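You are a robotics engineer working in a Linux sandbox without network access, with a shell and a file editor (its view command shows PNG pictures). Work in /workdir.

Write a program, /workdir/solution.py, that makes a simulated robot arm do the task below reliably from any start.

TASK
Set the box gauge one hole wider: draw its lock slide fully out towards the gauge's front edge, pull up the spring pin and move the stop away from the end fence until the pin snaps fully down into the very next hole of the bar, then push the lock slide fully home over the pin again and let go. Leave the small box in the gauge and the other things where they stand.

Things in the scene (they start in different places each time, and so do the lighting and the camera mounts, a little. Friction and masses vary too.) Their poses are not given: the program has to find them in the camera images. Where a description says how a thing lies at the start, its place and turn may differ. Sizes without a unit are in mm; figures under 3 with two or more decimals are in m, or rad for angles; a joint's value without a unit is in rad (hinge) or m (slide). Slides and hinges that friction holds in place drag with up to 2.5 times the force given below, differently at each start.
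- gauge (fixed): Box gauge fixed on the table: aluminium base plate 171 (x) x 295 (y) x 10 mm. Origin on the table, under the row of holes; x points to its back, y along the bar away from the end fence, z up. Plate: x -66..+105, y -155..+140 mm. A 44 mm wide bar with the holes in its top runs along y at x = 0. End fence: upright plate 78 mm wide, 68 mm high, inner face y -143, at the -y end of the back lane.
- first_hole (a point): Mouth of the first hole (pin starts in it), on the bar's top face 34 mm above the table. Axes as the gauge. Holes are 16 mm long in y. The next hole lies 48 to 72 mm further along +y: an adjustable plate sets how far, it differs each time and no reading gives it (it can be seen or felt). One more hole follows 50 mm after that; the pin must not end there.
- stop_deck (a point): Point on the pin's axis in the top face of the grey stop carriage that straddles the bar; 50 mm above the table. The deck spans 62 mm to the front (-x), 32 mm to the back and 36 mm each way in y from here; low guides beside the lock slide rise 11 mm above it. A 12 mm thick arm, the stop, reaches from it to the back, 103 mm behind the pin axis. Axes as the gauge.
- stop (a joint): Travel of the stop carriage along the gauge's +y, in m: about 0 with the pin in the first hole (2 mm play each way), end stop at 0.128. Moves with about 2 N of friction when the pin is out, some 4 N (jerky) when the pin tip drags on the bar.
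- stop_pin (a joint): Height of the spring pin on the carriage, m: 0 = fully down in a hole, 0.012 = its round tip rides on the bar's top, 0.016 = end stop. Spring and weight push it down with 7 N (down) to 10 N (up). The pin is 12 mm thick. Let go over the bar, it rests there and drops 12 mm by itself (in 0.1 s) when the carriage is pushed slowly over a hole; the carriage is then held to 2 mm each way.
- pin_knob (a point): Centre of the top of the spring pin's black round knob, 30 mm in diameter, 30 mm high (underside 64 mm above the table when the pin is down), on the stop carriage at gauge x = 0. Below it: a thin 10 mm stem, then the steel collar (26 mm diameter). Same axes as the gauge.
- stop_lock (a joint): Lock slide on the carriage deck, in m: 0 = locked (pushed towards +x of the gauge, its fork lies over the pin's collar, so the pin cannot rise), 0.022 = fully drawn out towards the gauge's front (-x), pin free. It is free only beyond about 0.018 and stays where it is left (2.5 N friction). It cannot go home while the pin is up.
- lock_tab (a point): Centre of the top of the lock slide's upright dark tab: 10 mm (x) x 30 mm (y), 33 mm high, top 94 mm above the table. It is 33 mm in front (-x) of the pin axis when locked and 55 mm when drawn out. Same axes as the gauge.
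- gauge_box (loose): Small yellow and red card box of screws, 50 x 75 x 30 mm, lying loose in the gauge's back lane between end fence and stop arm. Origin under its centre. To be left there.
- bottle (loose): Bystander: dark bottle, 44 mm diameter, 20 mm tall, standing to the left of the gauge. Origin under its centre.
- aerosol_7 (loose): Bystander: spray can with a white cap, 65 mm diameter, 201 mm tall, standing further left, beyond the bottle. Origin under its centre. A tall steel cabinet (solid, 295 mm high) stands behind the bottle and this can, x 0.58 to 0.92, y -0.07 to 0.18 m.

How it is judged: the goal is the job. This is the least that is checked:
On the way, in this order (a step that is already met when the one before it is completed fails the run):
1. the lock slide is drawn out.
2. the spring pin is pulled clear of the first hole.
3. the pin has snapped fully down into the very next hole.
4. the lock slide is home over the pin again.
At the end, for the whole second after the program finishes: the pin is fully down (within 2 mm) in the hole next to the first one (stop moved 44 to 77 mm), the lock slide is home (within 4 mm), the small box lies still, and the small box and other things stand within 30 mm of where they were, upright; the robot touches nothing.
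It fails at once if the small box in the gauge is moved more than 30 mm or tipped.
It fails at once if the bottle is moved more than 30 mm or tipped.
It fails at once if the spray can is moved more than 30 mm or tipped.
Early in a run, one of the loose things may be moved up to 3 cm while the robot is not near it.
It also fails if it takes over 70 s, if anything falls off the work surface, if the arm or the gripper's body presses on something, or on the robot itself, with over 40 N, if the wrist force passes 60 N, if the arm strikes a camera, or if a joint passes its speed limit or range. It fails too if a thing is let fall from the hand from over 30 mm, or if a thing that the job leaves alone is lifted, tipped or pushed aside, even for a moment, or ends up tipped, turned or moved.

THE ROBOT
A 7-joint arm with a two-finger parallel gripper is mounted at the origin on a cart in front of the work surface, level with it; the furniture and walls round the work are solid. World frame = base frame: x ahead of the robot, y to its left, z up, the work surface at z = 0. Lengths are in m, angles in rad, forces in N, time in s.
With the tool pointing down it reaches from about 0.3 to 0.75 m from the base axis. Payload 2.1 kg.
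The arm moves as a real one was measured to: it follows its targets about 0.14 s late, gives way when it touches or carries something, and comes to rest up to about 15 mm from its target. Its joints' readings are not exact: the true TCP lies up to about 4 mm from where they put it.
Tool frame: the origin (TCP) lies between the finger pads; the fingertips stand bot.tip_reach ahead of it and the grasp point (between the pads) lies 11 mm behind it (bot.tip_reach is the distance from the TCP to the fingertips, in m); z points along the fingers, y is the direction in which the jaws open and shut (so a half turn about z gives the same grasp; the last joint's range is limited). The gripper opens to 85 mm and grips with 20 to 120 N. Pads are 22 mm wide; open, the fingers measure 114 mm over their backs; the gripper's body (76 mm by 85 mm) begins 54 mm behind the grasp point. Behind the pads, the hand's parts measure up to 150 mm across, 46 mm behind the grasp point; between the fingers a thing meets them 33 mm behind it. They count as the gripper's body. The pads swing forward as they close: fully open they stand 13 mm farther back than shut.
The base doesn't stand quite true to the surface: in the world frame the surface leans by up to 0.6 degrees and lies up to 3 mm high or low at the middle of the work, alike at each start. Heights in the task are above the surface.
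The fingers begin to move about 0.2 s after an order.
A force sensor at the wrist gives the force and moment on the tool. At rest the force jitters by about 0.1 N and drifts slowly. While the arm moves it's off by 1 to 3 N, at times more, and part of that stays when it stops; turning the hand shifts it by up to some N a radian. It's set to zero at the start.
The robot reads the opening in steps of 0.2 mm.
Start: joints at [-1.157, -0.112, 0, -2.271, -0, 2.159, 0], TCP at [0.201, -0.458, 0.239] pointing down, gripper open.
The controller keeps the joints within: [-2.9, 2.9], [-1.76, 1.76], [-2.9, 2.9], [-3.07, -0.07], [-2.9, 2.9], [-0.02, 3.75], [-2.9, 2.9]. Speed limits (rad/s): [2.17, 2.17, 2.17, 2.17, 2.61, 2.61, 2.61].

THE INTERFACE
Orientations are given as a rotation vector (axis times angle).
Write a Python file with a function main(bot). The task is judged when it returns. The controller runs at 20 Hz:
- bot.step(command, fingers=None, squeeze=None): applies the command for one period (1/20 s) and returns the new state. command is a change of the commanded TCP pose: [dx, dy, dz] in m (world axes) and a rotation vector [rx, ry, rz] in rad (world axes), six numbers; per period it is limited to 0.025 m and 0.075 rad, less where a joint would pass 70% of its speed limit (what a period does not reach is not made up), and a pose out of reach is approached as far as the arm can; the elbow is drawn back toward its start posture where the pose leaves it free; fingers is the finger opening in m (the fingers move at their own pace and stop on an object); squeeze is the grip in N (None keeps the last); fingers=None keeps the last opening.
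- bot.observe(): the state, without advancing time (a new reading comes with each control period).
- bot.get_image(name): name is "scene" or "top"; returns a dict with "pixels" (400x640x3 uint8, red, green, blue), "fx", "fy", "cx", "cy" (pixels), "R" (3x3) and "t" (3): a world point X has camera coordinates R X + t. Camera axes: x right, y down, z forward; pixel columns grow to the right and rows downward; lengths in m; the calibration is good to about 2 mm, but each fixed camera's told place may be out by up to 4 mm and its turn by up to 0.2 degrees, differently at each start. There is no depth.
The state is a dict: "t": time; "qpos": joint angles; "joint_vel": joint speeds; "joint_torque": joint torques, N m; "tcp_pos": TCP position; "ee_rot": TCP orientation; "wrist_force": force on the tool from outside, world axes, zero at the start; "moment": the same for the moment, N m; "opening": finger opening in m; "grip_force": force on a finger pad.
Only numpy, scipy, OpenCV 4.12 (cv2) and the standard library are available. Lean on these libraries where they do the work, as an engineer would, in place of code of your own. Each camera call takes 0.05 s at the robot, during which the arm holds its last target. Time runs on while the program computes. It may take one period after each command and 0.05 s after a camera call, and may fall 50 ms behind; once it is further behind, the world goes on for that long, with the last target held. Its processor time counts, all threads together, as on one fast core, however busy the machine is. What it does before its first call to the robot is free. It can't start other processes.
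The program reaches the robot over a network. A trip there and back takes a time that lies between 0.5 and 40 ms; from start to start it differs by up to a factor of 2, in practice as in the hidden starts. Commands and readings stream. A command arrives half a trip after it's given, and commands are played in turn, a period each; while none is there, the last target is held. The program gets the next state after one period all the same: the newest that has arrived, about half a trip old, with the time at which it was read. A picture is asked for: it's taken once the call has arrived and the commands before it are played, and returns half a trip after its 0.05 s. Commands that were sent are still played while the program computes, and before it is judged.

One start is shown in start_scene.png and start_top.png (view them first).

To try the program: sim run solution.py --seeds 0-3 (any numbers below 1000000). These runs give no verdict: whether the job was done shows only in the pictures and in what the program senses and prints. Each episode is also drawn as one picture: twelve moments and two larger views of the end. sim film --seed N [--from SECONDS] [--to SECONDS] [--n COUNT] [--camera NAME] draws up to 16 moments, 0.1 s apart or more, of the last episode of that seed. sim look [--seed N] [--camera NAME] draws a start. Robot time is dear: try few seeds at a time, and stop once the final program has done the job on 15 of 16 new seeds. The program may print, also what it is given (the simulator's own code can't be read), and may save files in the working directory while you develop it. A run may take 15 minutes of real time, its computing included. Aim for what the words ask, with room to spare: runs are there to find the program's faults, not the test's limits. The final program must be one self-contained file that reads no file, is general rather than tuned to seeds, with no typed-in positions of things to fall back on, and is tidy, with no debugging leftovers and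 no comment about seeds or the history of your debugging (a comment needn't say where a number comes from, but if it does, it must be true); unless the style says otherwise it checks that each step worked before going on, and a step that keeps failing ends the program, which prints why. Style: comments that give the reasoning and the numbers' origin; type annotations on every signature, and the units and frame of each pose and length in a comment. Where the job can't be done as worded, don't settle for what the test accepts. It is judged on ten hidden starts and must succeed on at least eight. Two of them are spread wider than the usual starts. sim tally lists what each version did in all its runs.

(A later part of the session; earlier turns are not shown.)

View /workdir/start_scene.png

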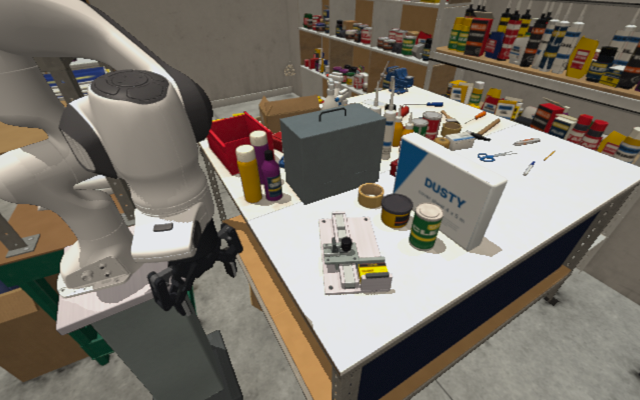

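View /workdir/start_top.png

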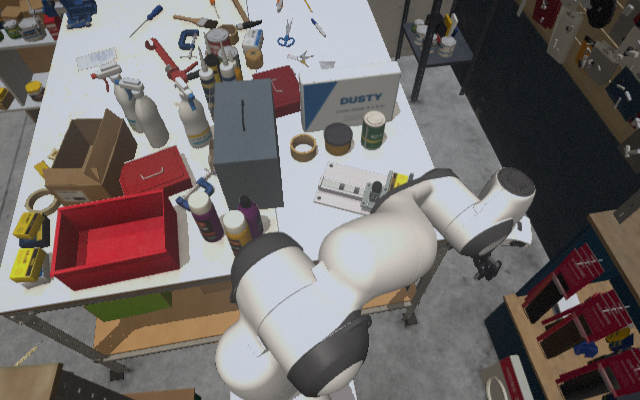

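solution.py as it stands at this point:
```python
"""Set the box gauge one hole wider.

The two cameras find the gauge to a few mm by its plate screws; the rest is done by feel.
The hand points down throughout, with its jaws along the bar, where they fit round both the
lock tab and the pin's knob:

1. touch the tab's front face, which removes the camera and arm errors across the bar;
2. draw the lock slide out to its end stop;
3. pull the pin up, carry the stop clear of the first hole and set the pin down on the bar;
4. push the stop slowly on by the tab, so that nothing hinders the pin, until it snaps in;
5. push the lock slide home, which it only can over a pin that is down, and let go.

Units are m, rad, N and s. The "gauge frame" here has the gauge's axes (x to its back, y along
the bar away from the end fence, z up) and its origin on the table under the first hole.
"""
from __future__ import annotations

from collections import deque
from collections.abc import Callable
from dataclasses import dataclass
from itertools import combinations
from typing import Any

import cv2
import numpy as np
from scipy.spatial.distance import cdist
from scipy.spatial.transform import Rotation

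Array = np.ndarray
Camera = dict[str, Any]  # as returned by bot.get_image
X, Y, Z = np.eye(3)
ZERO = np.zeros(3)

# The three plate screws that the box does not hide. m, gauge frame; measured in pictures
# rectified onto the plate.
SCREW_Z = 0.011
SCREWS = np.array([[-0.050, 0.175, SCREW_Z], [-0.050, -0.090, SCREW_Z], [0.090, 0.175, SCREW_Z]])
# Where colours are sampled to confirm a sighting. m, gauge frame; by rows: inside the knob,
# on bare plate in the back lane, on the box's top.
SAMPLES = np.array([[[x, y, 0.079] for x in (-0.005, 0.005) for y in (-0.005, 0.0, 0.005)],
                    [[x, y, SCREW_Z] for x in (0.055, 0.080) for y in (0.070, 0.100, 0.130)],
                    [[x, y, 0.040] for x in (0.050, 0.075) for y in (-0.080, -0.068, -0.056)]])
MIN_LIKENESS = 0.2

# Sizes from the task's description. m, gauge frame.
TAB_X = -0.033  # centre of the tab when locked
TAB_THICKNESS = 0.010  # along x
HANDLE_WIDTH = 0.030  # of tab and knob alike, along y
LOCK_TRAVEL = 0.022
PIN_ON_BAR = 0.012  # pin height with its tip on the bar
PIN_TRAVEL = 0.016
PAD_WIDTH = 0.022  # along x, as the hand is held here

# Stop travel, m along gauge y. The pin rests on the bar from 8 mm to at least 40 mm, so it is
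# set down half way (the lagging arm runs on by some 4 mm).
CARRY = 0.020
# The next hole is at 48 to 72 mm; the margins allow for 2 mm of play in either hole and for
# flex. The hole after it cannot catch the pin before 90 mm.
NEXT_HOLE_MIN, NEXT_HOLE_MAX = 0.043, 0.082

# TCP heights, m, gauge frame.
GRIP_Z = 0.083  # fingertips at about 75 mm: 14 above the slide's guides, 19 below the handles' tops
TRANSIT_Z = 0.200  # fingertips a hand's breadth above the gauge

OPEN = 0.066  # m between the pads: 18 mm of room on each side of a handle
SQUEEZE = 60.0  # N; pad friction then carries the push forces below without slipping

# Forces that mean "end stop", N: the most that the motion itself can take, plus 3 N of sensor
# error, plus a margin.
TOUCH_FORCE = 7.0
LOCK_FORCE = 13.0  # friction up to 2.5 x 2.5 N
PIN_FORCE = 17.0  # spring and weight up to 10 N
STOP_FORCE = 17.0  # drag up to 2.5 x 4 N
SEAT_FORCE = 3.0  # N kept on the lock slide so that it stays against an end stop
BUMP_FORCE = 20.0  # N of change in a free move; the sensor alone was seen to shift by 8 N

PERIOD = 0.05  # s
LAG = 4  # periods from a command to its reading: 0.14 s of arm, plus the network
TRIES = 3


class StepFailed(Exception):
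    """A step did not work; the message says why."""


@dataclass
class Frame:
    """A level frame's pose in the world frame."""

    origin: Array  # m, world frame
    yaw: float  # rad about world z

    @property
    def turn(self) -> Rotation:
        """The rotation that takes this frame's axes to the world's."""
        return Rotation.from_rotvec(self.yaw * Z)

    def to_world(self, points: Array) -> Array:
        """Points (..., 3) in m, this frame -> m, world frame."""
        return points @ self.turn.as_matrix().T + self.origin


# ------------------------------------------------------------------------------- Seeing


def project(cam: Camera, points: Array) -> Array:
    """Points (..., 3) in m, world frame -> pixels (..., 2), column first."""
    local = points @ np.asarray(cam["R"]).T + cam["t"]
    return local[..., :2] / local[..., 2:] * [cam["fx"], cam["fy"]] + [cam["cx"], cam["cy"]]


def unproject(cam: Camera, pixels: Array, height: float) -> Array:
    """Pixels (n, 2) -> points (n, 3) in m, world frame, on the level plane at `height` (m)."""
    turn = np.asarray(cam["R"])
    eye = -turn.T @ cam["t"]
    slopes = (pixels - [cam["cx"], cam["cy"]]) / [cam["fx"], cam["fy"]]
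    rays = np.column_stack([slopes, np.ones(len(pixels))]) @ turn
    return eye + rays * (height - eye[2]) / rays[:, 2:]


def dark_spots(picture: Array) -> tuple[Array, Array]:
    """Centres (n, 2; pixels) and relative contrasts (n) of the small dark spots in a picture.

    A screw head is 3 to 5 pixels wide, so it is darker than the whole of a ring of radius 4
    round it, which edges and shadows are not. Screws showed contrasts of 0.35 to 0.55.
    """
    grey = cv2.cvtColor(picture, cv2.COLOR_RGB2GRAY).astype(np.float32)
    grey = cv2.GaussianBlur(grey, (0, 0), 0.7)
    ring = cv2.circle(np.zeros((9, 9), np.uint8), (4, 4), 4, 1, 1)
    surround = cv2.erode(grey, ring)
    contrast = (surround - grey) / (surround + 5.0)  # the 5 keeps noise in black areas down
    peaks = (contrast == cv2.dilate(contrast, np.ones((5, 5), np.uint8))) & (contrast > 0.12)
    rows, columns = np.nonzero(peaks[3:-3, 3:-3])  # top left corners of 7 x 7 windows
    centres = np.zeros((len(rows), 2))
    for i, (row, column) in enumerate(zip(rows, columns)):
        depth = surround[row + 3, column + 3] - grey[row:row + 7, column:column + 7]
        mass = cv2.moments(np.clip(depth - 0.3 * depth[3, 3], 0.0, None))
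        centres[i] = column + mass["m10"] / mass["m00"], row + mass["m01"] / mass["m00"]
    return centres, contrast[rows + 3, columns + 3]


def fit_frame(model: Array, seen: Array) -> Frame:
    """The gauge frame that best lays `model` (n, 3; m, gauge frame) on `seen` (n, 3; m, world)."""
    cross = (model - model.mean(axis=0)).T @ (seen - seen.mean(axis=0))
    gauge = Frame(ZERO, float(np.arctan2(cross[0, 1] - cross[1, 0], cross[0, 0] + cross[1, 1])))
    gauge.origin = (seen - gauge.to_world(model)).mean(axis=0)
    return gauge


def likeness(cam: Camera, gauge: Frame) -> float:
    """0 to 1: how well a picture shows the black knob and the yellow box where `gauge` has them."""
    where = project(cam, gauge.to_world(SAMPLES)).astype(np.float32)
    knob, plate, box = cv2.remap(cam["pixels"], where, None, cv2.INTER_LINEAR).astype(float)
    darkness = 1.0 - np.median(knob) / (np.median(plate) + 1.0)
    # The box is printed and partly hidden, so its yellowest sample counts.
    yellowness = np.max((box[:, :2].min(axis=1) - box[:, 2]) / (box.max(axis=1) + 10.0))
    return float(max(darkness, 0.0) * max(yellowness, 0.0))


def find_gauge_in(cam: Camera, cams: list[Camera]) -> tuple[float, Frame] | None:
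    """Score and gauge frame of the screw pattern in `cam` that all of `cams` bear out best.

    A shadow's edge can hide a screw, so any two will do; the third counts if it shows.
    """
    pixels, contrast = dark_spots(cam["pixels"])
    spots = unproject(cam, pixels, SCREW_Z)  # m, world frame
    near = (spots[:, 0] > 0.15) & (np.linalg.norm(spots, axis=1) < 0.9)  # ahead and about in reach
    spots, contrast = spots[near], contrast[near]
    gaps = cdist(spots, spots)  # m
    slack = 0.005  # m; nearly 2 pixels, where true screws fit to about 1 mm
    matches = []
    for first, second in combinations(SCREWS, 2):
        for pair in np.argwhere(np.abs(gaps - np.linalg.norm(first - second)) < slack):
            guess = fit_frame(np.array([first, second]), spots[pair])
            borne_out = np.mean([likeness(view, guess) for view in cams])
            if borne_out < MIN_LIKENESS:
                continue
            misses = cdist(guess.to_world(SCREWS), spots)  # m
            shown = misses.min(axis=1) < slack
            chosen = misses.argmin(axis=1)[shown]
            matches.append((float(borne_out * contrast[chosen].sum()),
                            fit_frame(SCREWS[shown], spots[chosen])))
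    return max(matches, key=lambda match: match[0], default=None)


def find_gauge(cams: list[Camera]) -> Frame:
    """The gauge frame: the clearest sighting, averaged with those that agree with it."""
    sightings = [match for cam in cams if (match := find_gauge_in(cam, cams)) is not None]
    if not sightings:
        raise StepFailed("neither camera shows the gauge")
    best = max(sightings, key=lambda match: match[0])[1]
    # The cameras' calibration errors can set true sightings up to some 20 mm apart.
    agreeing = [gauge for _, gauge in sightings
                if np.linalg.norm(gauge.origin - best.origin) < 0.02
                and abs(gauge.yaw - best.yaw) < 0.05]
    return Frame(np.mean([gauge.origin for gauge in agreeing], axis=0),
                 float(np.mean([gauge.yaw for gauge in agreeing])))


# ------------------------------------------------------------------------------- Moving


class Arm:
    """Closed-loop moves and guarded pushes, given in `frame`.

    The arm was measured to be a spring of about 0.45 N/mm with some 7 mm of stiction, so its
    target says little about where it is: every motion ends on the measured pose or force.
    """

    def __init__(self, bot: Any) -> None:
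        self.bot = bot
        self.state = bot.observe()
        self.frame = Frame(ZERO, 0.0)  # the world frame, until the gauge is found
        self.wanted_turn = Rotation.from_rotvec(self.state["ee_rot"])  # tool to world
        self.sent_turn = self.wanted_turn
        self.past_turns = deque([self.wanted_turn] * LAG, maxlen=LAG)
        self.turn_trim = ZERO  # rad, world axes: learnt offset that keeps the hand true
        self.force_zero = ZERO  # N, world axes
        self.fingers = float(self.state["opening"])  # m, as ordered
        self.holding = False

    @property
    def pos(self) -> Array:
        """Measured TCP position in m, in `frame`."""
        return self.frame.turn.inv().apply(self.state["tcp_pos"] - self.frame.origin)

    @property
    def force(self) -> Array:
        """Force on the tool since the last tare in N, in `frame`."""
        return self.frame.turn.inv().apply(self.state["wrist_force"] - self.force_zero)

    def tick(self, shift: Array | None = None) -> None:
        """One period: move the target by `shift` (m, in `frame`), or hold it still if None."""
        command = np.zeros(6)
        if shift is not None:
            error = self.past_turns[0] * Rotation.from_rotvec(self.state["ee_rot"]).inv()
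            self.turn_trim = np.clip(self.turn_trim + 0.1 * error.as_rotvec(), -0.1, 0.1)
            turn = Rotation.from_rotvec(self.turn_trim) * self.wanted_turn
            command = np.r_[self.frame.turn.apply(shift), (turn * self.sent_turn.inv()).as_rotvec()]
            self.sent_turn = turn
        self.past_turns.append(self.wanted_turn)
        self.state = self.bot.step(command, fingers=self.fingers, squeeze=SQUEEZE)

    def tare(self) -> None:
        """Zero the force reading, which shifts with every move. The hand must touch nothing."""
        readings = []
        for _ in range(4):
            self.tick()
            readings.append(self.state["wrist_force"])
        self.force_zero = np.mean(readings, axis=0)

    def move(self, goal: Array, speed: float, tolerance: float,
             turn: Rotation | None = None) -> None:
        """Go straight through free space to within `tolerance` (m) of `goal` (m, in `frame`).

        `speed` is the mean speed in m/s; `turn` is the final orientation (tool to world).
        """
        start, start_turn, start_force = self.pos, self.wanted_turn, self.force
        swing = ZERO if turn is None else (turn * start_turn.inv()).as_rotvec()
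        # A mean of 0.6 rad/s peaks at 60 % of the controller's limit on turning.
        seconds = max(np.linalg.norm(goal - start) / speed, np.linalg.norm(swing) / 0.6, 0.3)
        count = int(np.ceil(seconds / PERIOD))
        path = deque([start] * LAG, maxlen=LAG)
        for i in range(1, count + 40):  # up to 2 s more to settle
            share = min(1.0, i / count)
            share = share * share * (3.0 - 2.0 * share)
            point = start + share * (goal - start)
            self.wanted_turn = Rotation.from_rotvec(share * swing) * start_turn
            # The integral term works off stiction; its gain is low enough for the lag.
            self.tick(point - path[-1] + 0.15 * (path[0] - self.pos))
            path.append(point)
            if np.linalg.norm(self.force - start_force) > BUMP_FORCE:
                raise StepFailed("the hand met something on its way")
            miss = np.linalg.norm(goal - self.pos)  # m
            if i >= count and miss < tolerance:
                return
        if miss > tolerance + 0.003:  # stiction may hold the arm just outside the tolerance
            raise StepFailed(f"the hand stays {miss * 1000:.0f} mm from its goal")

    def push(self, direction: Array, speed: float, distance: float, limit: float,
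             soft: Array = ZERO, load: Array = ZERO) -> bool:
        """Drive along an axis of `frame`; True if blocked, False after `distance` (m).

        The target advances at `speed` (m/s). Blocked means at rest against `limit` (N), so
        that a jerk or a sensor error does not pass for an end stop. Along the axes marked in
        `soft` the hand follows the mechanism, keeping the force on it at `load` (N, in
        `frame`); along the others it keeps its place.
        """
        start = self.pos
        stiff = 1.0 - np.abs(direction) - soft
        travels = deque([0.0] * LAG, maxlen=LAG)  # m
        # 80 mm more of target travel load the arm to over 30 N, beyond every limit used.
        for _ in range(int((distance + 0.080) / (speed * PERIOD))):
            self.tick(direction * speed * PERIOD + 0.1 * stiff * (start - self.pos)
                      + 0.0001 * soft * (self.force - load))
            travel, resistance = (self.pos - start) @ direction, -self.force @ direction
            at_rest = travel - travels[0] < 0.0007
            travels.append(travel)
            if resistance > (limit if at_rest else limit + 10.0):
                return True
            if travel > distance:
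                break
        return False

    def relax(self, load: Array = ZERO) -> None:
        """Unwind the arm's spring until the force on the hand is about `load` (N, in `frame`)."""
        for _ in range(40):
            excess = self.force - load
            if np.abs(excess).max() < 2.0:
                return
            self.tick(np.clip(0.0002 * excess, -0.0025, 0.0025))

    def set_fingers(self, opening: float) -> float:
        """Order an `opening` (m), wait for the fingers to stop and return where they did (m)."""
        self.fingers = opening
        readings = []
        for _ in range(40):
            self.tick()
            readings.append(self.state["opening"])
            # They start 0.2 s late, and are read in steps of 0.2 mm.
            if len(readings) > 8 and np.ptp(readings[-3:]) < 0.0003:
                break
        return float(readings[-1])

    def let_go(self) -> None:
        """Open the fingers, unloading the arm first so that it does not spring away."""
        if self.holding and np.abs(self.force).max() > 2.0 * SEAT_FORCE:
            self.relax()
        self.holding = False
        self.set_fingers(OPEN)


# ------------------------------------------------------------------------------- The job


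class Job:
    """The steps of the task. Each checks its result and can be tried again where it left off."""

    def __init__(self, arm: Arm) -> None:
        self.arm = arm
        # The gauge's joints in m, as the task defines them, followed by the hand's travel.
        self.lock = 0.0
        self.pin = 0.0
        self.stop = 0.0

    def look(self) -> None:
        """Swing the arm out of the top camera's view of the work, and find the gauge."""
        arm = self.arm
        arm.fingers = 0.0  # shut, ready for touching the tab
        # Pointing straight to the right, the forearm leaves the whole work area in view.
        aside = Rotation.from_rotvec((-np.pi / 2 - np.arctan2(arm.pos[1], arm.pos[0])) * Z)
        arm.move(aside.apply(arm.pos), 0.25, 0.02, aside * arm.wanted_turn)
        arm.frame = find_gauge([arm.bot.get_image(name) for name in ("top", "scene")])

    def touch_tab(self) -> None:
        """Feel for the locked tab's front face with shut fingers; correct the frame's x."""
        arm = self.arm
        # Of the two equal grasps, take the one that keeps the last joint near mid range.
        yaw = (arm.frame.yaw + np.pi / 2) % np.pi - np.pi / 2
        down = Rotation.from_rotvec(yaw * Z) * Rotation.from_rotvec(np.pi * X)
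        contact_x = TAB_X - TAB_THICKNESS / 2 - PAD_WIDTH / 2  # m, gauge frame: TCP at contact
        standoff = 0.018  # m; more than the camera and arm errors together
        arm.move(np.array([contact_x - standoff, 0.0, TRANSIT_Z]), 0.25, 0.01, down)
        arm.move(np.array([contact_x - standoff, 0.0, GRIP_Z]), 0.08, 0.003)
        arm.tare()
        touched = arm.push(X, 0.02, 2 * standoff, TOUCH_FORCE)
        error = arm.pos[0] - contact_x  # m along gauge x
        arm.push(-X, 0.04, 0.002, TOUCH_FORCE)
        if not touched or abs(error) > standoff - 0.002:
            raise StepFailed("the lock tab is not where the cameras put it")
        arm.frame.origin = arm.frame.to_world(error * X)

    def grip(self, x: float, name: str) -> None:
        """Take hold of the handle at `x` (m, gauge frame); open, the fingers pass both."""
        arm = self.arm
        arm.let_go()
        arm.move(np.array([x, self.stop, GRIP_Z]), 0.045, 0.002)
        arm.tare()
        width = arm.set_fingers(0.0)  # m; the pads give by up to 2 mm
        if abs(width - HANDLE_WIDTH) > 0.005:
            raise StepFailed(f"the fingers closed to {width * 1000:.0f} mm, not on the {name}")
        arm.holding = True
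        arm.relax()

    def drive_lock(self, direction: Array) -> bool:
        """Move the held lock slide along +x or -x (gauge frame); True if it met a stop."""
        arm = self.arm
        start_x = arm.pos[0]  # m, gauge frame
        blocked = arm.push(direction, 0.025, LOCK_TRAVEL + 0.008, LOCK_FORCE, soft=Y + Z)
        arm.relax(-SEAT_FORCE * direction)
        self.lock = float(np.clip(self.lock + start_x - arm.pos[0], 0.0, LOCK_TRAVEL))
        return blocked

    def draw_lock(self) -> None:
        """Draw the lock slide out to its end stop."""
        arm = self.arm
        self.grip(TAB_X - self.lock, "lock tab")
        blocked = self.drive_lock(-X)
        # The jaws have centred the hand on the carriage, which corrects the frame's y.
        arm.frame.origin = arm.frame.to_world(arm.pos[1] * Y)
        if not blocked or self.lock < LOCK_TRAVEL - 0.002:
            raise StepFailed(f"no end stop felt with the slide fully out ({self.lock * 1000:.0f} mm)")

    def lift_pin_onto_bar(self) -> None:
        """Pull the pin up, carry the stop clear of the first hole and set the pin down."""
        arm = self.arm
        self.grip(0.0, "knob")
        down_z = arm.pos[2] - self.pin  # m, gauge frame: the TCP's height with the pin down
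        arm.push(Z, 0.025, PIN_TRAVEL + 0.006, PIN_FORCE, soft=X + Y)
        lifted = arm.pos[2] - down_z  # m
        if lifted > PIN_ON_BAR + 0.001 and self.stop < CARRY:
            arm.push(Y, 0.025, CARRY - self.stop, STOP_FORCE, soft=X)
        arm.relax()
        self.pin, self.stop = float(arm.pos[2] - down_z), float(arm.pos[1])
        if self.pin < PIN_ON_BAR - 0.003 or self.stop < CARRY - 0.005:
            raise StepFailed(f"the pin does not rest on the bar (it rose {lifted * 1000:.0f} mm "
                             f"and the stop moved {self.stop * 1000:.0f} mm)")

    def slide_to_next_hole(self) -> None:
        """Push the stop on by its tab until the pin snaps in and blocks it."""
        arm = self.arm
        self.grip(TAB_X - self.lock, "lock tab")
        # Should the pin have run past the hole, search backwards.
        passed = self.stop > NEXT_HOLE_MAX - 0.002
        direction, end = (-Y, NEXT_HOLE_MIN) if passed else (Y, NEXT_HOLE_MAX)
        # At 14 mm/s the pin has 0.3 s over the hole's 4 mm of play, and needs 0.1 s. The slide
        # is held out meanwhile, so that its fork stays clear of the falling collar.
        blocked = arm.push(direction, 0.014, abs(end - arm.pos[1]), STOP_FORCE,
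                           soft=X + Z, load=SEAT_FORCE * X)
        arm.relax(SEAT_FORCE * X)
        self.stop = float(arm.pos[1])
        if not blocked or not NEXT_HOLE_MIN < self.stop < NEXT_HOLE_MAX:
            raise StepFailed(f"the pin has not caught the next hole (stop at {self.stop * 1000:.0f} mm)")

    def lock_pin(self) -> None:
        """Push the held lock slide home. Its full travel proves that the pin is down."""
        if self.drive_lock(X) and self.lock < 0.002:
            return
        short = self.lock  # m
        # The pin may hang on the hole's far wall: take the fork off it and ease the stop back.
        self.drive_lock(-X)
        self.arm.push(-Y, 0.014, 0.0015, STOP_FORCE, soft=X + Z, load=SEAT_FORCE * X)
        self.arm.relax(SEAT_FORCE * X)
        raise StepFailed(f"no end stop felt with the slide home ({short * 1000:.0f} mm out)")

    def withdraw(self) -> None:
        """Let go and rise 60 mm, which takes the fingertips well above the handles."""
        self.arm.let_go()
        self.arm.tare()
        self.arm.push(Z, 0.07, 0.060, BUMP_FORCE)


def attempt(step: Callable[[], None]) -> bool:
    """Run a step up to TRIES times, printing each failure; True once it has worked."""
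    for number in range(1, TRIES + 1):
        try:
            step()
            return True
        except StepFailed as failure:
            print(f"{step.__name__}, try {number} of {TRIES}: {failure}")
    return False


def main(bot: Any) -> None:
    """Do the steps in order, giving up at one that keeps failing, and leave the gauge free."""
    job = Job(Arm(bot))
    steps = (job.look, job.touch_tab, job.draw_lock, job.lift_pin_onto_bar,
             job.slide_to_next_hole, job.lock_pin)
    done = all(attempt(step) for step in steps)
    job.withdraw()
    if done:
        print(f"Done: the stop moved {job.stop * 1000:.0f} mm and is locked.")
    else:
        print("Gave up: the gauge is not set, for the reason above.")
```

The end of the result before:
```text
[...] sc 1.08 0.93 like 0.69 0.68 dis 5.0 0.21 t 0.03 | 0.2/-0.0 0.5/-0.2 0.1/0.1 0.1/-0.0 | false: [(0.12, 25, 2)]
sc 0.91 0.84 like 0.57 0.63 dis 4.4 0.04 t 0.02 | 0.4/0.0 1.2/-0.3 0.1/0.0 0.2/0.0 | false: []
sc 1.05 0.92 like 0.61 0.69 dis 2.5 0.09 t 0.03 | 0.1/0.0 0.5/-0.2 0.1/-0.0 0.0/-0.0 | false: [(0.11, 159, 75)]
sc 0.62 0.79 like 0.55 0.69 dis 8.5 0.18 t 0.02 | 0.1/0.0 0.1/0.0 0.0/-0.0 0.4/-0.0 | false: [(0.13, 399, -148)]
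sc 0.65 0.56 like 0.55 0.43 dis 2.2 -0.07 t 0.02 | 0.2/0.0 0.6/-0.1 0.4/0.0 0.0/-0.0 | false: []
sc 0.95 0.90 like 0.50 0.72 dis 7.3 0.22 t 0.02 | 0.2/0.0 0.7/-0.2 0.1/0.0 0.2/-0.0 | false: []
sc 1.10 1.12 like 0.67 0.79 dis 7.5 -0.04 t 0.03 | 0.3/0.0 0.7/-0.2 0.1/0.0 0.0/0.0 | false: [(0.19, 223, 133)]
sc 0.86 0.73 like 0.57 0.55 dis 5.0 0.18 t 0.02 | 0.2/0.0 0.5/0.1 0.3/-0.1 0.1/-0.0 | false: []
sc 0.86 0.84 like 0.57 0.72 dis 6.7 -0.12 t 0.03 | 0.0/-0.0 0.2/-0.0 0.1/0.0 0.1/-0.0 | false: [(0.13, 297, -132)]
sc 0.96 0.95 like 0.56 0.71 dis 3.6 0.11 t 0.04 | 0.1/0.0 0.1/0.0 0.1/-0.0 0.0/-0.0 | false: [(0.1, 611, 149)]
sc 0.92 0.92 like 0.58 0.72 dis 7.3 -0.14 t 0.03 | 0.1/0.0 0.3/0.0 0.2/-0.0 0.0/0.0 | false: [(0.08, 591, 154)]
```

```bash
cd /workdir; python3 - <<'E'
s=open('solution.py').read()
def rep(a,b):
    global s
    assert s.count(a)==1,a
    s=s.replace(a,b)
rep("MIN_LIKENESS = 0.2\n","MIN_LIKENESS = 0.2  # true sightings measured 0.4 to 0.9\n")
rep("TOUCH_FORCE = 7.0\n","")
rep('''        """Feel for the locked tab's front face with shut fingers; correct the frame's x."""
''','''        """Feel for the locked tab's front face with shut fingers; correct the frame's x.

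        The slide can start a few mm out, so the touch is firm enough to seat it at home.
        """
''')
rep('''        arm.move(np.array([contact_x - standoff, 0.0, GRIP_Z]), 0.08, 0.003)
        arm.tare()
        touched = arm.push(X, 0.02, 2 * standoff, TOUCH_FORCE)
''','''        # Shut fingers reach farther, and the arm dips as it reverses: keep 3 mm higher.
        arm.move(np.array([contact_x - standoff, 0.0, GRIP_Z + 0.003]), 0.08, 0.003)
        arm.tare()
        touched = arm.push(X, 0.025, 2 * standoff, LOCK_FORCE)
''')
rep("arm.push(-X, 0.04, 0.002, TOUCH_FORCE)","arm.push(-X, 0.04, 0.002, LOCK_FORCE)")
rep('''            raise StepFailed(f"no end stop felt with the slide fully out ({self.lock * 1000:.0f} mm)")''',
'''            raise StepFailed(f"the slide is not at its outer stop ({self.lock * 1000:.0f} mm out)")''')
rep('''            raise StepFailed(f"the pin has not caught the next hole (stop at {self.stop * 1000:.0f} mm)")
''','''            raise StepFailed(f"the pin is not in the next hole (stop at {self.stop * 1000:.0f} mm)")
        self.pin = 0.0
''')
rep('no end stop felt with the slide home','the slide is not home')
rep("GRIP_Z = 0.083  # fingertips at about 75 mm: 14 above the slide's guides, 19 below the handles' tops",
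    "GRIP_Z = 0.083  # fingertips at about 75 mm: the slide's guides reach 61, the handles 94")
rep('''            self.tick(direction * speed''','''            # Each gain removes 5 to 10 % of its error a period, which is stable with the lag.
            self.tick(direction * speed''')
rep('''            at_rest = travel - travels[0] < 0.0007
''','''            at_rest = travel - travels[0] < 0.0007  # under 3.5 mm/s
''')
rep('''            if np.abs(excess).max() < 2.0:
                return
            self.tick(np.clip(0.0002 * excess, -0.0025, 0.0025))''','''            if np.abs(excess).max() < 2.0:  # N, about the sensor's error
                return
            self.tick(np.clip(0.0002 * excess, -0.0025, 0.0025))  # 9 % of the excess a period''')
rep('''            if np.linalg.norm(self.force - start_force) > BUMP_FORCE:
''','''            # A large change alone may just be the hand leaving a contact.
            if min(map(np.linalg.norm, (self.force, self.force - start_force))) > BUMP_FORCE:
''')
rep("BUMP_FORCE = 20.0  # N of change in a free move; the sensor alone was seen to shift by 8 N","BUMP_FORCE = 20.0  # N that end a free move; the sensor alone was seen to shift by 8 N")
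open('solution.py','w').write(s)
E
awk 'length>100' solution.py
cat > inject.py <<'E'

# fault injection: carry the pin past the next hole, and cut the first lock push short
CARRY = 0.078
_dl = Job.drive_lock
_cnt = [0]
def _bad(self, d):
    global LOCK_TRAVEL
    if d[0] > 0 and _cnt[0] == 0:
        _cnt[0] = 1
        x = self.arm.pos[0]; self.arm.push(d, .025, .003, 13, soft=Y+Z); self.arm.relax(); self.lock += x - self.arm.pos[0]
        return True
    return _dl(self, d)
Job.drive_lock = _bad
E
cat solution.py inject.py wrap.py > dev.py; sim run dev.py --seeds 5
```

```text
seed 5: ran (54.8 s)
  peaks (forces smoothed over 0.04 s; joint_speed as a share of its limit): {'wrist_N': 18.25, 'joint_speed': 0.35}
  printed:
    look               t=0.8 lock 0.0 pin 0.0 stop 0.0 pos [-528.6 -318.9  235.7] shift [ 691.5 -149.6   -0. ]
    touch_tab          t=8.2 lock 0.0 pin 0.0 stop 0.0 pos [-51.8  -1.9  81.2] shift [ 4.4 -0.   0. ]
    draw_lock          t=14.0 lock 22.0 pin 0.0 stop 0.0 pos [-51.1   0.   79.4] shift [-0.  -0.1  0. ]
    lift_pin_onto_bar  t=27.6 lock 22.0 pin 12.0 stop 81.3 pos [ 0.2 81.3 94.8] shift [0. 0. 0.]
    slide_to_next_hole t=39.0 lock 22.0 pin 0.0 stop 55.8 pos [-54.2  55.8  82.7] shift [0. 0. 0.]
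    lock_pin           t=48.0 lock 22.0 pin 0.0 stop 55.8 pos [-54.2  55.8  82.8] shift [0. 0. 0.]
    lock_pin, try 1 of 3: the slide is not home (15 mm out)
    lock_pin           t=51.5 lock 0.0 pin 0.0 stop 55.8 pos [-31.7  56.1  83. ] shift [0. 0. 0.]
    Done: the stop moved 56 mm and is locked.
    data/r_1799218937231.pkl
seed 5 drawn, picture: /workdir/pics/film_20_5.png
1 run
```

```bash
cd /workdir; sim run solution.py --seeds 1000-1005
```

```text
seed 1000: ran (42.68 s)
  peaks (forces smoothed over 0.04 s; joint_speed as a share of its limit): {'wrist_N': 18.2, 'joint_speed': 0.23}
  printed:
    Done: the stop moved 55 mm and is locked.
seed 1001: ran (43.53 s)
  peaks (forces smoothed over 0.04 s; joint_speed as a share of its limit): {'wrist_N': 18.4, 'joint_speed': 0.21}
  printed:
    Done: the stop moved 57 mm and is locked.
seed 1002: ran (43.53 s)
  peaks (forces smoothed over 0.04 s; joint_speed as a share of its limit): {'wrist_N': 18.62, 'joint_speed': 0.21}
  printed:
    Done: the stop moved 65 mm and is locked.
seed 1003: ran (42.98 s)
  peaks (forces smoothed over 0.04 s; joint_speed as a share of its limit): {'wrist_N': 18.2, 'joint_speed': 0.3}
  printed:
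    Done: the stop moved 55 mm and is locked.
seed 1004: ran (43.83 s)
  peaks (forces smoothed over 0.04 s; joint_speed as a share of its limit): {'wrist_N': 18.22, 'joint_speed': 0.28}
  printed:
    Done: the stop moved 72 mm and is locked.
seed 1005: ran (42.18 s)
  peaks (forces smoothed over 0.04 s; joint_speed as a share of its limit): {'wrist_N': 18.64, 'joint_speed': 0.21}
  printed:
    Done: the stop moved 62 mm and is locked.
seed 1000 drawn, picture: /workdir/pics/film_26_1000.png
seed 1001 drawn, picture: /workdir/pics/film_26_1001.png
seed 1002 drawn, picture: /workdir/pics/film_26_1002.png
seed 1003 drawn, picture: /workdir/pics/film_26_1003.png
seed 1004 drawn, picture: /workdir/pics/film_26_1004.png
seed 1005 drawn, picture: /workdir/pics/film_26_1005.png
6 run
```

View /workdir/pics/film_26_1004.png

```bash
cd /workdir; sim run solution.py --seeds 1006-1015
```

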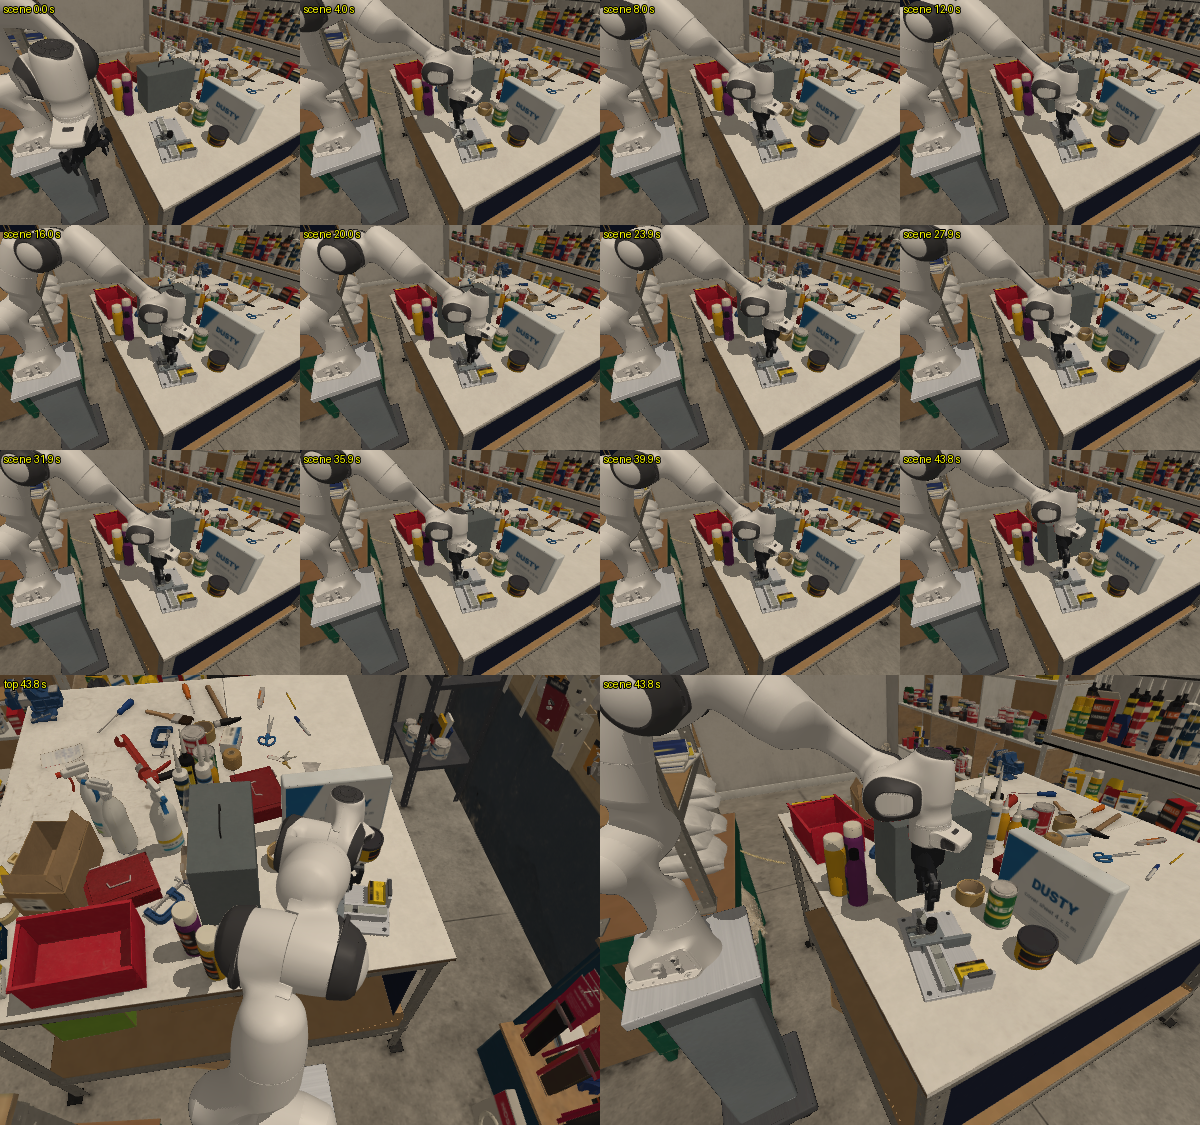

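```text
seed 1006: ran (42.18 s)
  peaks (forces smoothed over 0.04 s; joint_speed as a share of its limit): {'wrist_N': 17.97, 'joint_speed': 0.24}
  printed:
    Done: the stop moved 58 mm and is locked.
seed 1007: ran (44.48 s)
  peaks (forces smoothed over 0.04 s; joint_speed as a share of its limit): {'wrist_N': 19.02, 'joint_speed': 0.21}
  printed:
    Done: the stop moved 73 mm and is locked.
seed 1008: ran (43.53 s)
  peaks (forces smoothed over 0.04 s; joint_speed as a share of its limit): {'wrist_N': 18.63, 'joint_speed': 0.21}
  printed:
    Done: the stop moved 71 mm and is locked.
seed 1009: ran (42.93 s)
  peaks (forces smoothed over 0.04 s; joint_speed as a share of its limit): {'wrist_N': 19.28, 'joint_speed': 0.21}
  printed:
    Done: the stop moved 74 mm and is locked.
seed 1010: ran (42.83 s)
  peaks (forces smoothed over 0.04 s; joint_speed as a share of its limit): {'wrist_N': 19.34, 'joint_speed': 0.21}
  printed:
    Done: the stop moved 68 mm and is locked.
seed 1011: ran (43.63 s)
  peaks (forces smoothed over 0.04 s; joint_speed as a share of its limit): {'wrist_N': 18.79, 'joint_speed': 0.32}
  printed:
    Done: the stop moved 59 mm and is locked.
seed 1012: ran (44.03 s)
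  peaks (forces smoothed over 0.04 s; joint_speed as a share of its limit): {'wrist_N': 18.34, 'joint_speed': 0.32}
  printed:
    Done: the stop moved 68 mm and is locked.
seed 1013: ran (43.03 s)
  peaks (forces smoothed over 0.04 s; joint_speed as a share of its limit): {'wrist_N': 18.5, 'joint_speed': 0.3}
  printed:
    Done: the stop moved 54 mm and is locked.
seed 1014: ran (43.73 s)
  peaks (forces smoothed over 0.04 s; joint_speed as a share of its limit): {'wrist_N': 19.0, 'joint_speed': 0.25}
  printed:
    Done: the stop moved 57 mm and is locked.
seed 1015: ran (41.38 s)
  peaks (forces smoothed over 0.04 s; joint_speed as a share of its limit): {'wrist_N': 18.56, 'joint_speed': 0.21}
  printed:
    Done: the stop moved 52 mm and is locked.
seed 1006 drawn, picture: /workdir/pics/film_36_1006.png
seed 1007 drawn, picture: /workdir/pics/film_36_1007.png
seed 1008 drawn, picture: /workdir/pics/film_36_1008.png
seed 1009 drawn, picture: /workdir/pics/film_36_1009.png
seed 1010 drawn, picture: /workdir/pics/film_36_1010.png
seed 1011 drawn, picture: /workdir/pics/film_36_1011.png
seed 1012 drawn, picture: /workdir/pics/film_36_1012.png
seed 1013 drawn, picture: /workdir/pics/film_36_1013.png
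seed 1014 drawn, picture: /workdir/pics/film_36_1014.png
seed 1015 drawn, picture: /workdir/pics/film_36_1015.png
10 run
```

```bash
cd /workdir; python3 - <<'E'
import cv2,glob,numpy as np
fs=sorted(glob.glob('pics/film_*_10[01]?.png'),key=lambda f:f[-8:])
A=[];B=[]
for f in fs:
    im=cv2.imread(f);e=im[675:,600:]
    c=cv2.resize(e[195:365,270:440],None,fx=2.7,fy=2.7,interpolation=cv2.INTER_CUBIC);cv2.putText(c,f[-8:-4],(5,450),0,.7,(0,0,255),2);A.append(c)
    s=cv2.resize(im[:225,:300],(600,450),interpolation=cv2.INTER_CUBIC)
    B.append(np.hstack([s[130:360,210:450],e[130:360,210:450]]))
cv2.imwrite('z.png',np.vstack([np.hstack(A[i:i+4]) for i in range(0,16,4)]))
cv2.imwrite('p.png',np.vstack([np.hstack(B[i:i+4]) for i in range(0,16,4)]))
E
sim tally; sed -n 14,85p solution.py
```

View /workdir/z.png

View /workdir/p.png

```text
version 1, c0.py: 1 runs, on seeds 0; peak wrist force 0 N, highest fall 0 mm, largest shift of a thing to be left alone 0 mm
version 2, c1.py: 8 runs, on seeds 0-7; peak wrist force 2 N, highest fall 0 mm, largest shift of a thing to be left alone 0 mm
version 3, dev.py: 1 runs, on seeds 0; peak wrist force 20 N, highest fall 0 mm, largest shift of a thing to be left alone 0 mm
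version 4, dev.py: 3 runs, on seeds 1-3; peak wrist force 19 N, highest fall 0 mm, largest shift of a thing to be left alone 0 mm
version 5, c1.py: 6 runs, on seeds 203-205,211,215,218; peak wrist force 1 N, highest fall 0 mm, largest shift of a thing to be left alone 0 mm
version 6, dev.py: 1 runs, on seeds 5; peak wrist force 18 N, highest fall 0 mm, largest shift of a thing to be left alone 0 mm
version 7, solution.py as it stands: 16 runs, on seeds 1000-1015; peak wrist force 19 N, highest fall 0 mm, largest shift of a thing to be left alone 0 mm
the bar away from the end fence, z up) and its origin on the table under the first hole.
"""
from __future__ import annotations

from collections import deque
from collections.abc import Callable
from dataclasses import dataclass
from itertools import combinations
from typing import Any

import cv2
import numpy as np
from scipy.spatial.distance import cdist
from scipy.spatial.transform import Rotation

Array = np.ndarray
Camera = dict[str, Any]  # as returned by bot.get_image
X, Y, Z = np.eye(3)
ZERO = np.zeros(3)

# The three plate screws that the box does not hide. m, gauge frame; measured in pictures
# rectified onto the plate.
SCREW_Z = 0.011
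SCREWS = np.array([[-0.050, 0.175, SCREW_Z], [-0.050, -0.090, SCREW_Z], [0.090, 0.175, SCREW_Z]])
# Where colours are sampled to confirm a sighting. m, gauge frame; by rows: inside the knob,
# on bare plate in the back lane, on the box's top.
SAMPLES = np.array([[[x, y, 0.079] for x in (-0.005, 0.005) for y in (-0.005, 0.0, 0.005)],
                    [[x, y, SCREW_Z] for x in (0.055, 0.080) for y in (0.070, 0.100, 0.130)],
                    [[x, y, 0.040] for x in (0.050, 0.075) for y in (-0.080, -0.068, -0.056)]])
MIN_LIKENESS = 0.2  # true sightings measured 0.4 to 0.9

# Sizes from the task's description. m, gauge frame.
TAB_X = -0.033  # centre of the tab when locked
TAB_THICKNESS = 0.010  # along x
HANDLE_WIDTH = 0.030  # of tab and knob alike, along y
LOCK_TRAVEL = 0.022
PIN_ON_BAR = 0.012  # pin height with its tip on the bar
PIN_TRAVEL = 0.016
PAD_WIDTH = 0.022  # along x, as the hand is held here

# Stop travel, m along gauge y. The pin rests on the bar from 8 mm to at least 40 mm, so it is
# set down half way (the lagging arm runs on by some 4 mm).
CARRY = 0.020
# The next hole is at 48 to 72 mm; the margins allow for 2 mm of play in either hole and for
# flex. The hole after it cannot catch the pin before 90 mm.
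NEXT_HOLE_MIN, NEXT_HOLE_MAX = 0.043, 0.082

# TCP heights, m, gauge frame.
GRIP_Z = 0.083  # fingertips at about 75 mm: the slide's guides reach 61, the handles 94
TRANSIT_Z = 0.200  # fingertips a hand's breadth above the gauge

OPEN = 0.066  # m between the pads: 18 mm of room on each side of a handle
SQUEEZE = 60.0  # N; pad friction then carries the push forces below without slipping

# Forces that mean "end stop", N: the most that the motion itself can take, plus 3 N of sensor
# error, plus a margin.
LOCK_FORCE = 13.0  # friction up to 2.5 x 2.5 N
PIN_FORCE = 17.0  # spring and weight up to 10 N
STOP_FORCE = 17.0  # drag up to 2.5 x 4 N
SEAT_FORCE = 3.0  # N kept on the lock slide so that it stays against an end stop
BUMP_FORCE = 20.0  # N that end a free move; the sensor alone was seen to shift by 8 N

PERIOD = 0.05  # s
LAG = 4  # periods from a command to its reading: 0.14 s of arm, plus the network
TRIES = 3


class StepFailed(Exception):
    """A step did not work; the message says why."""


@dataclass
```

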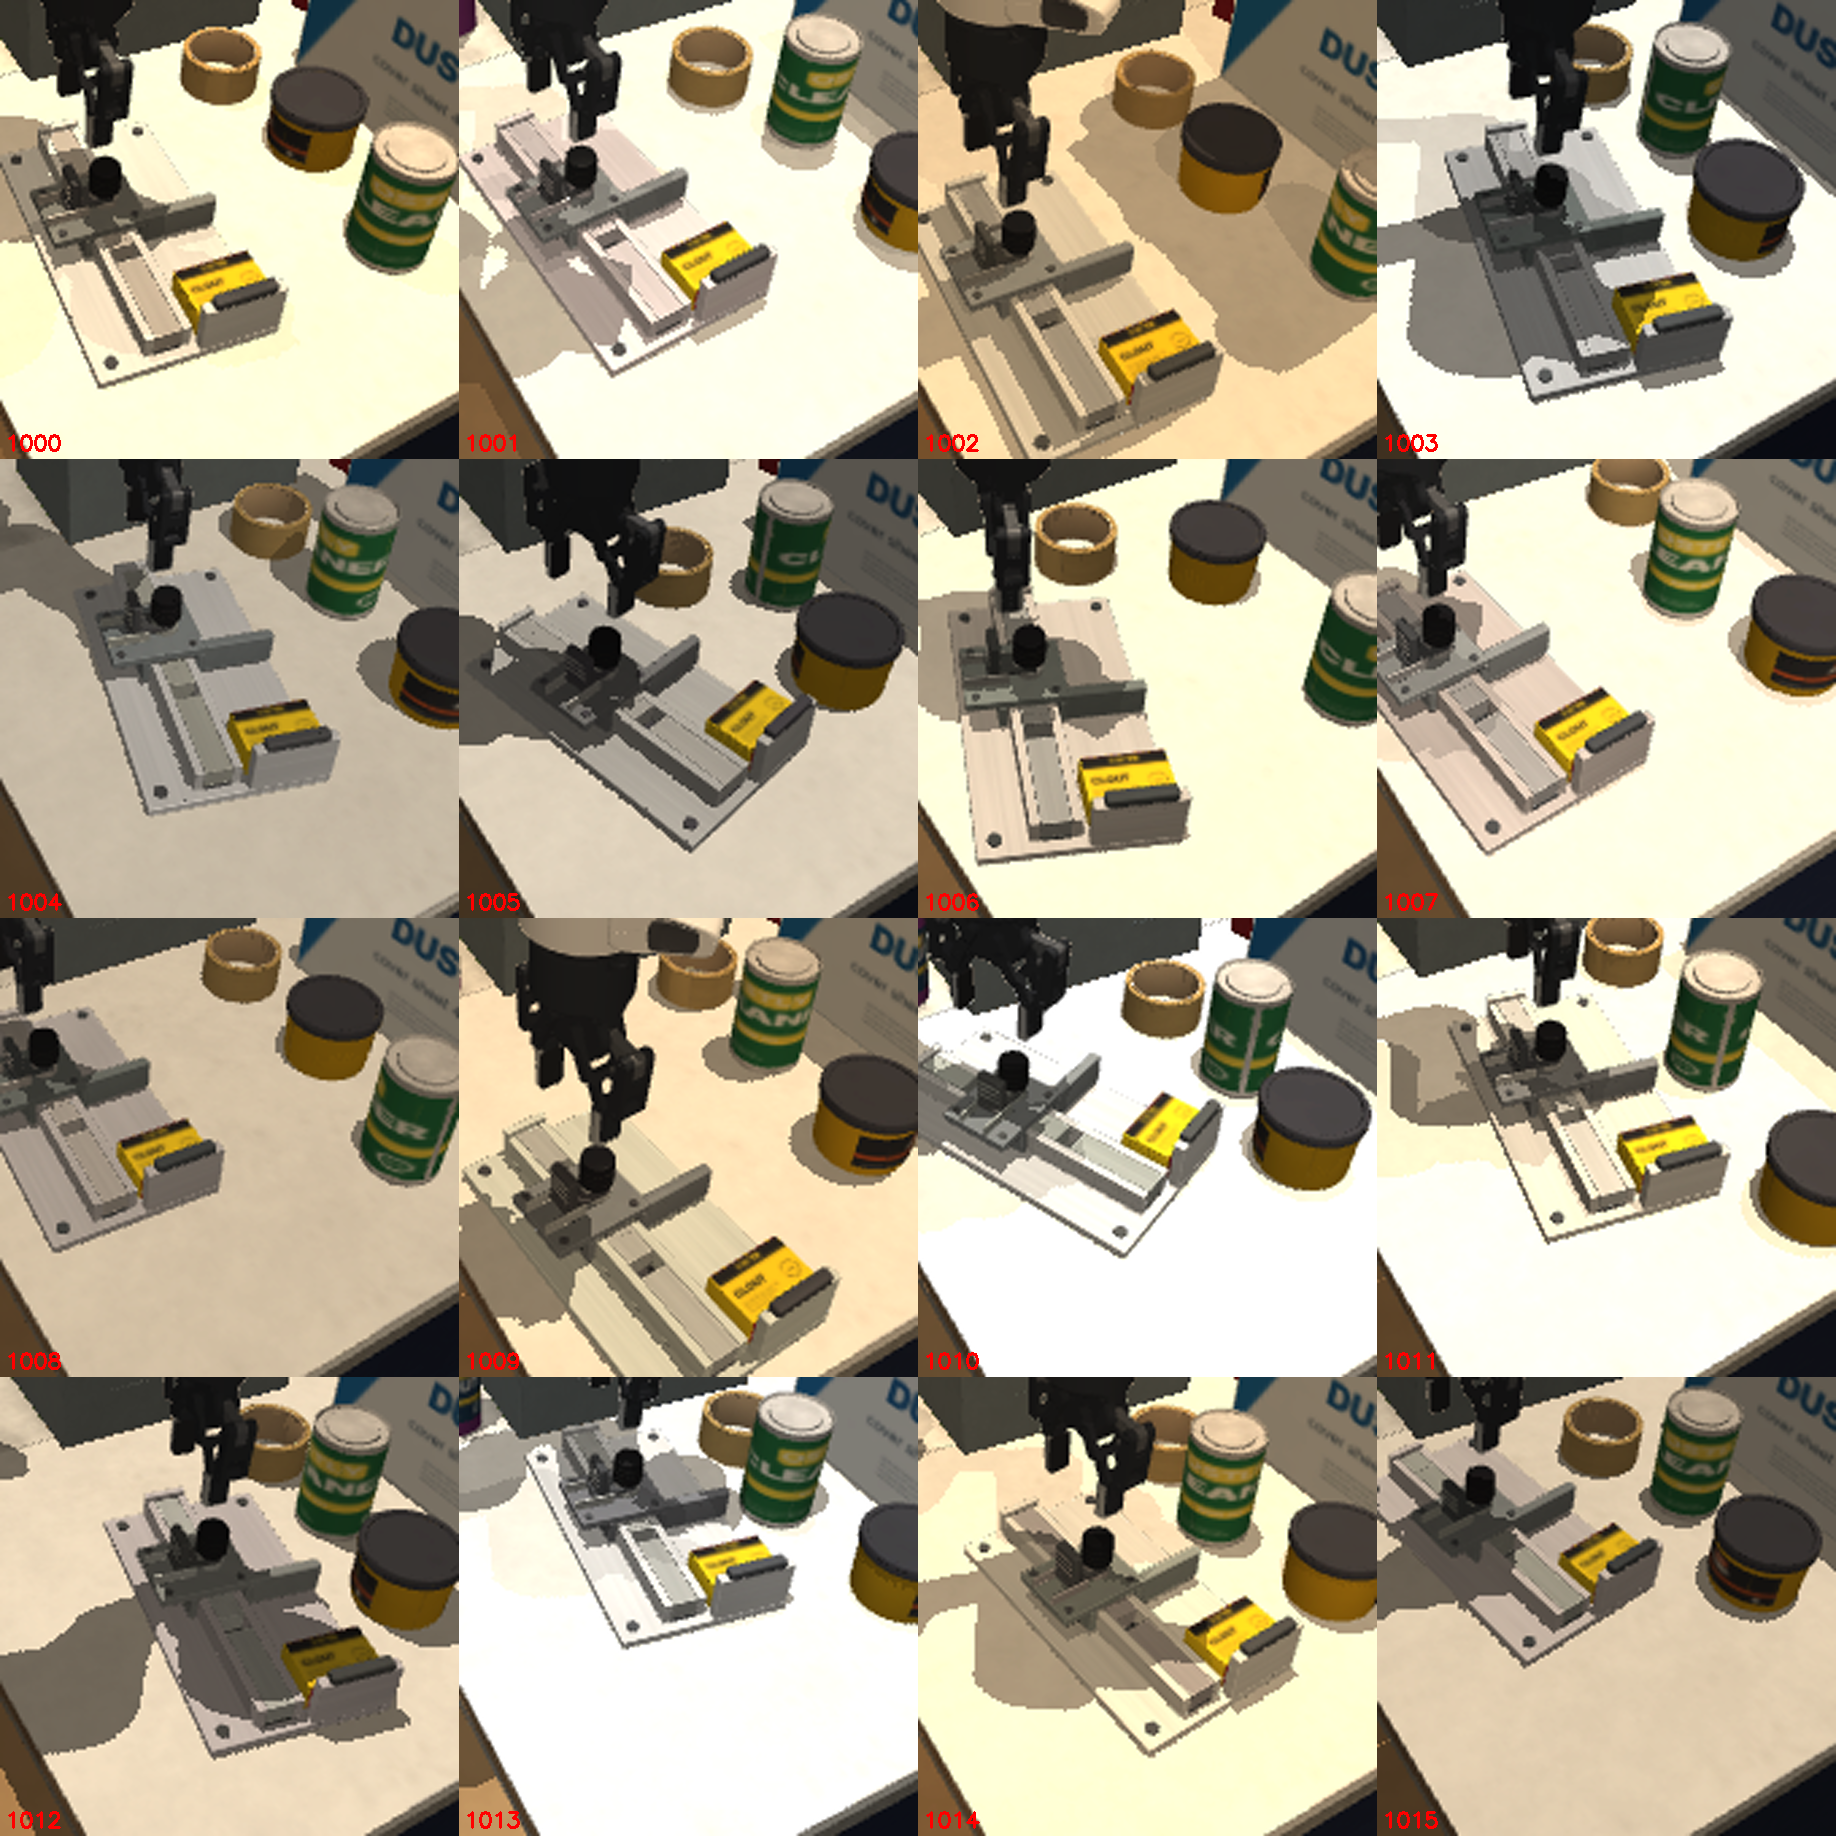

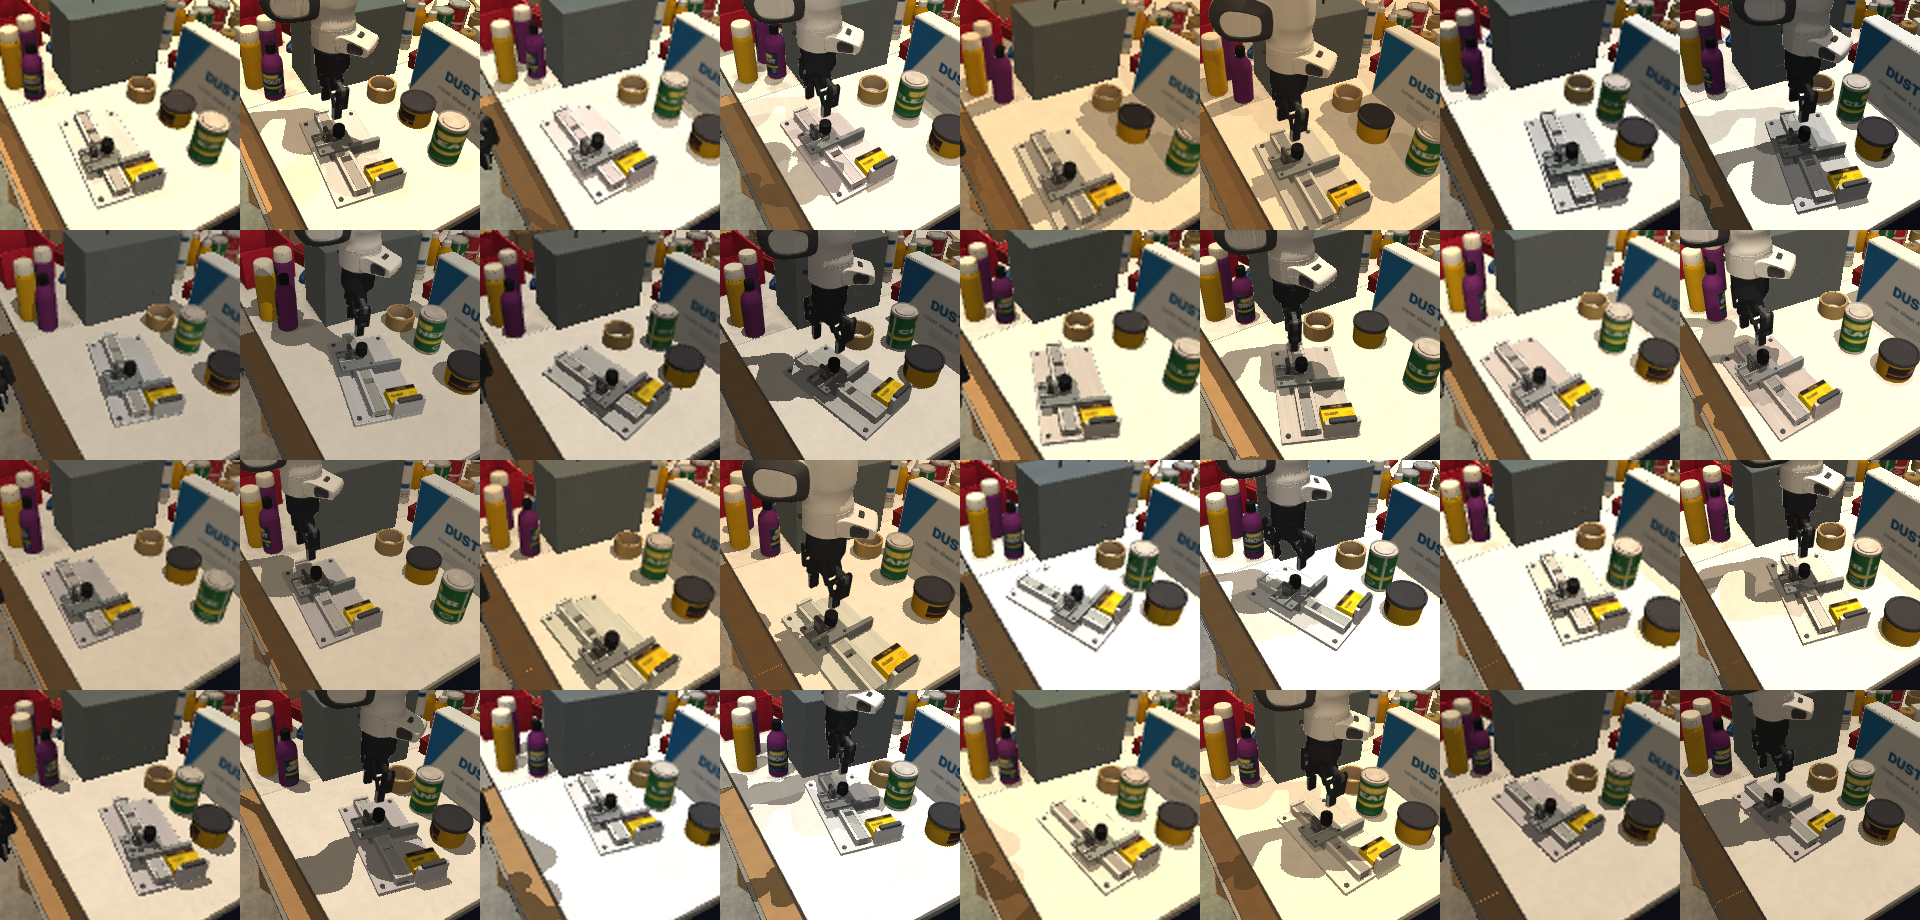

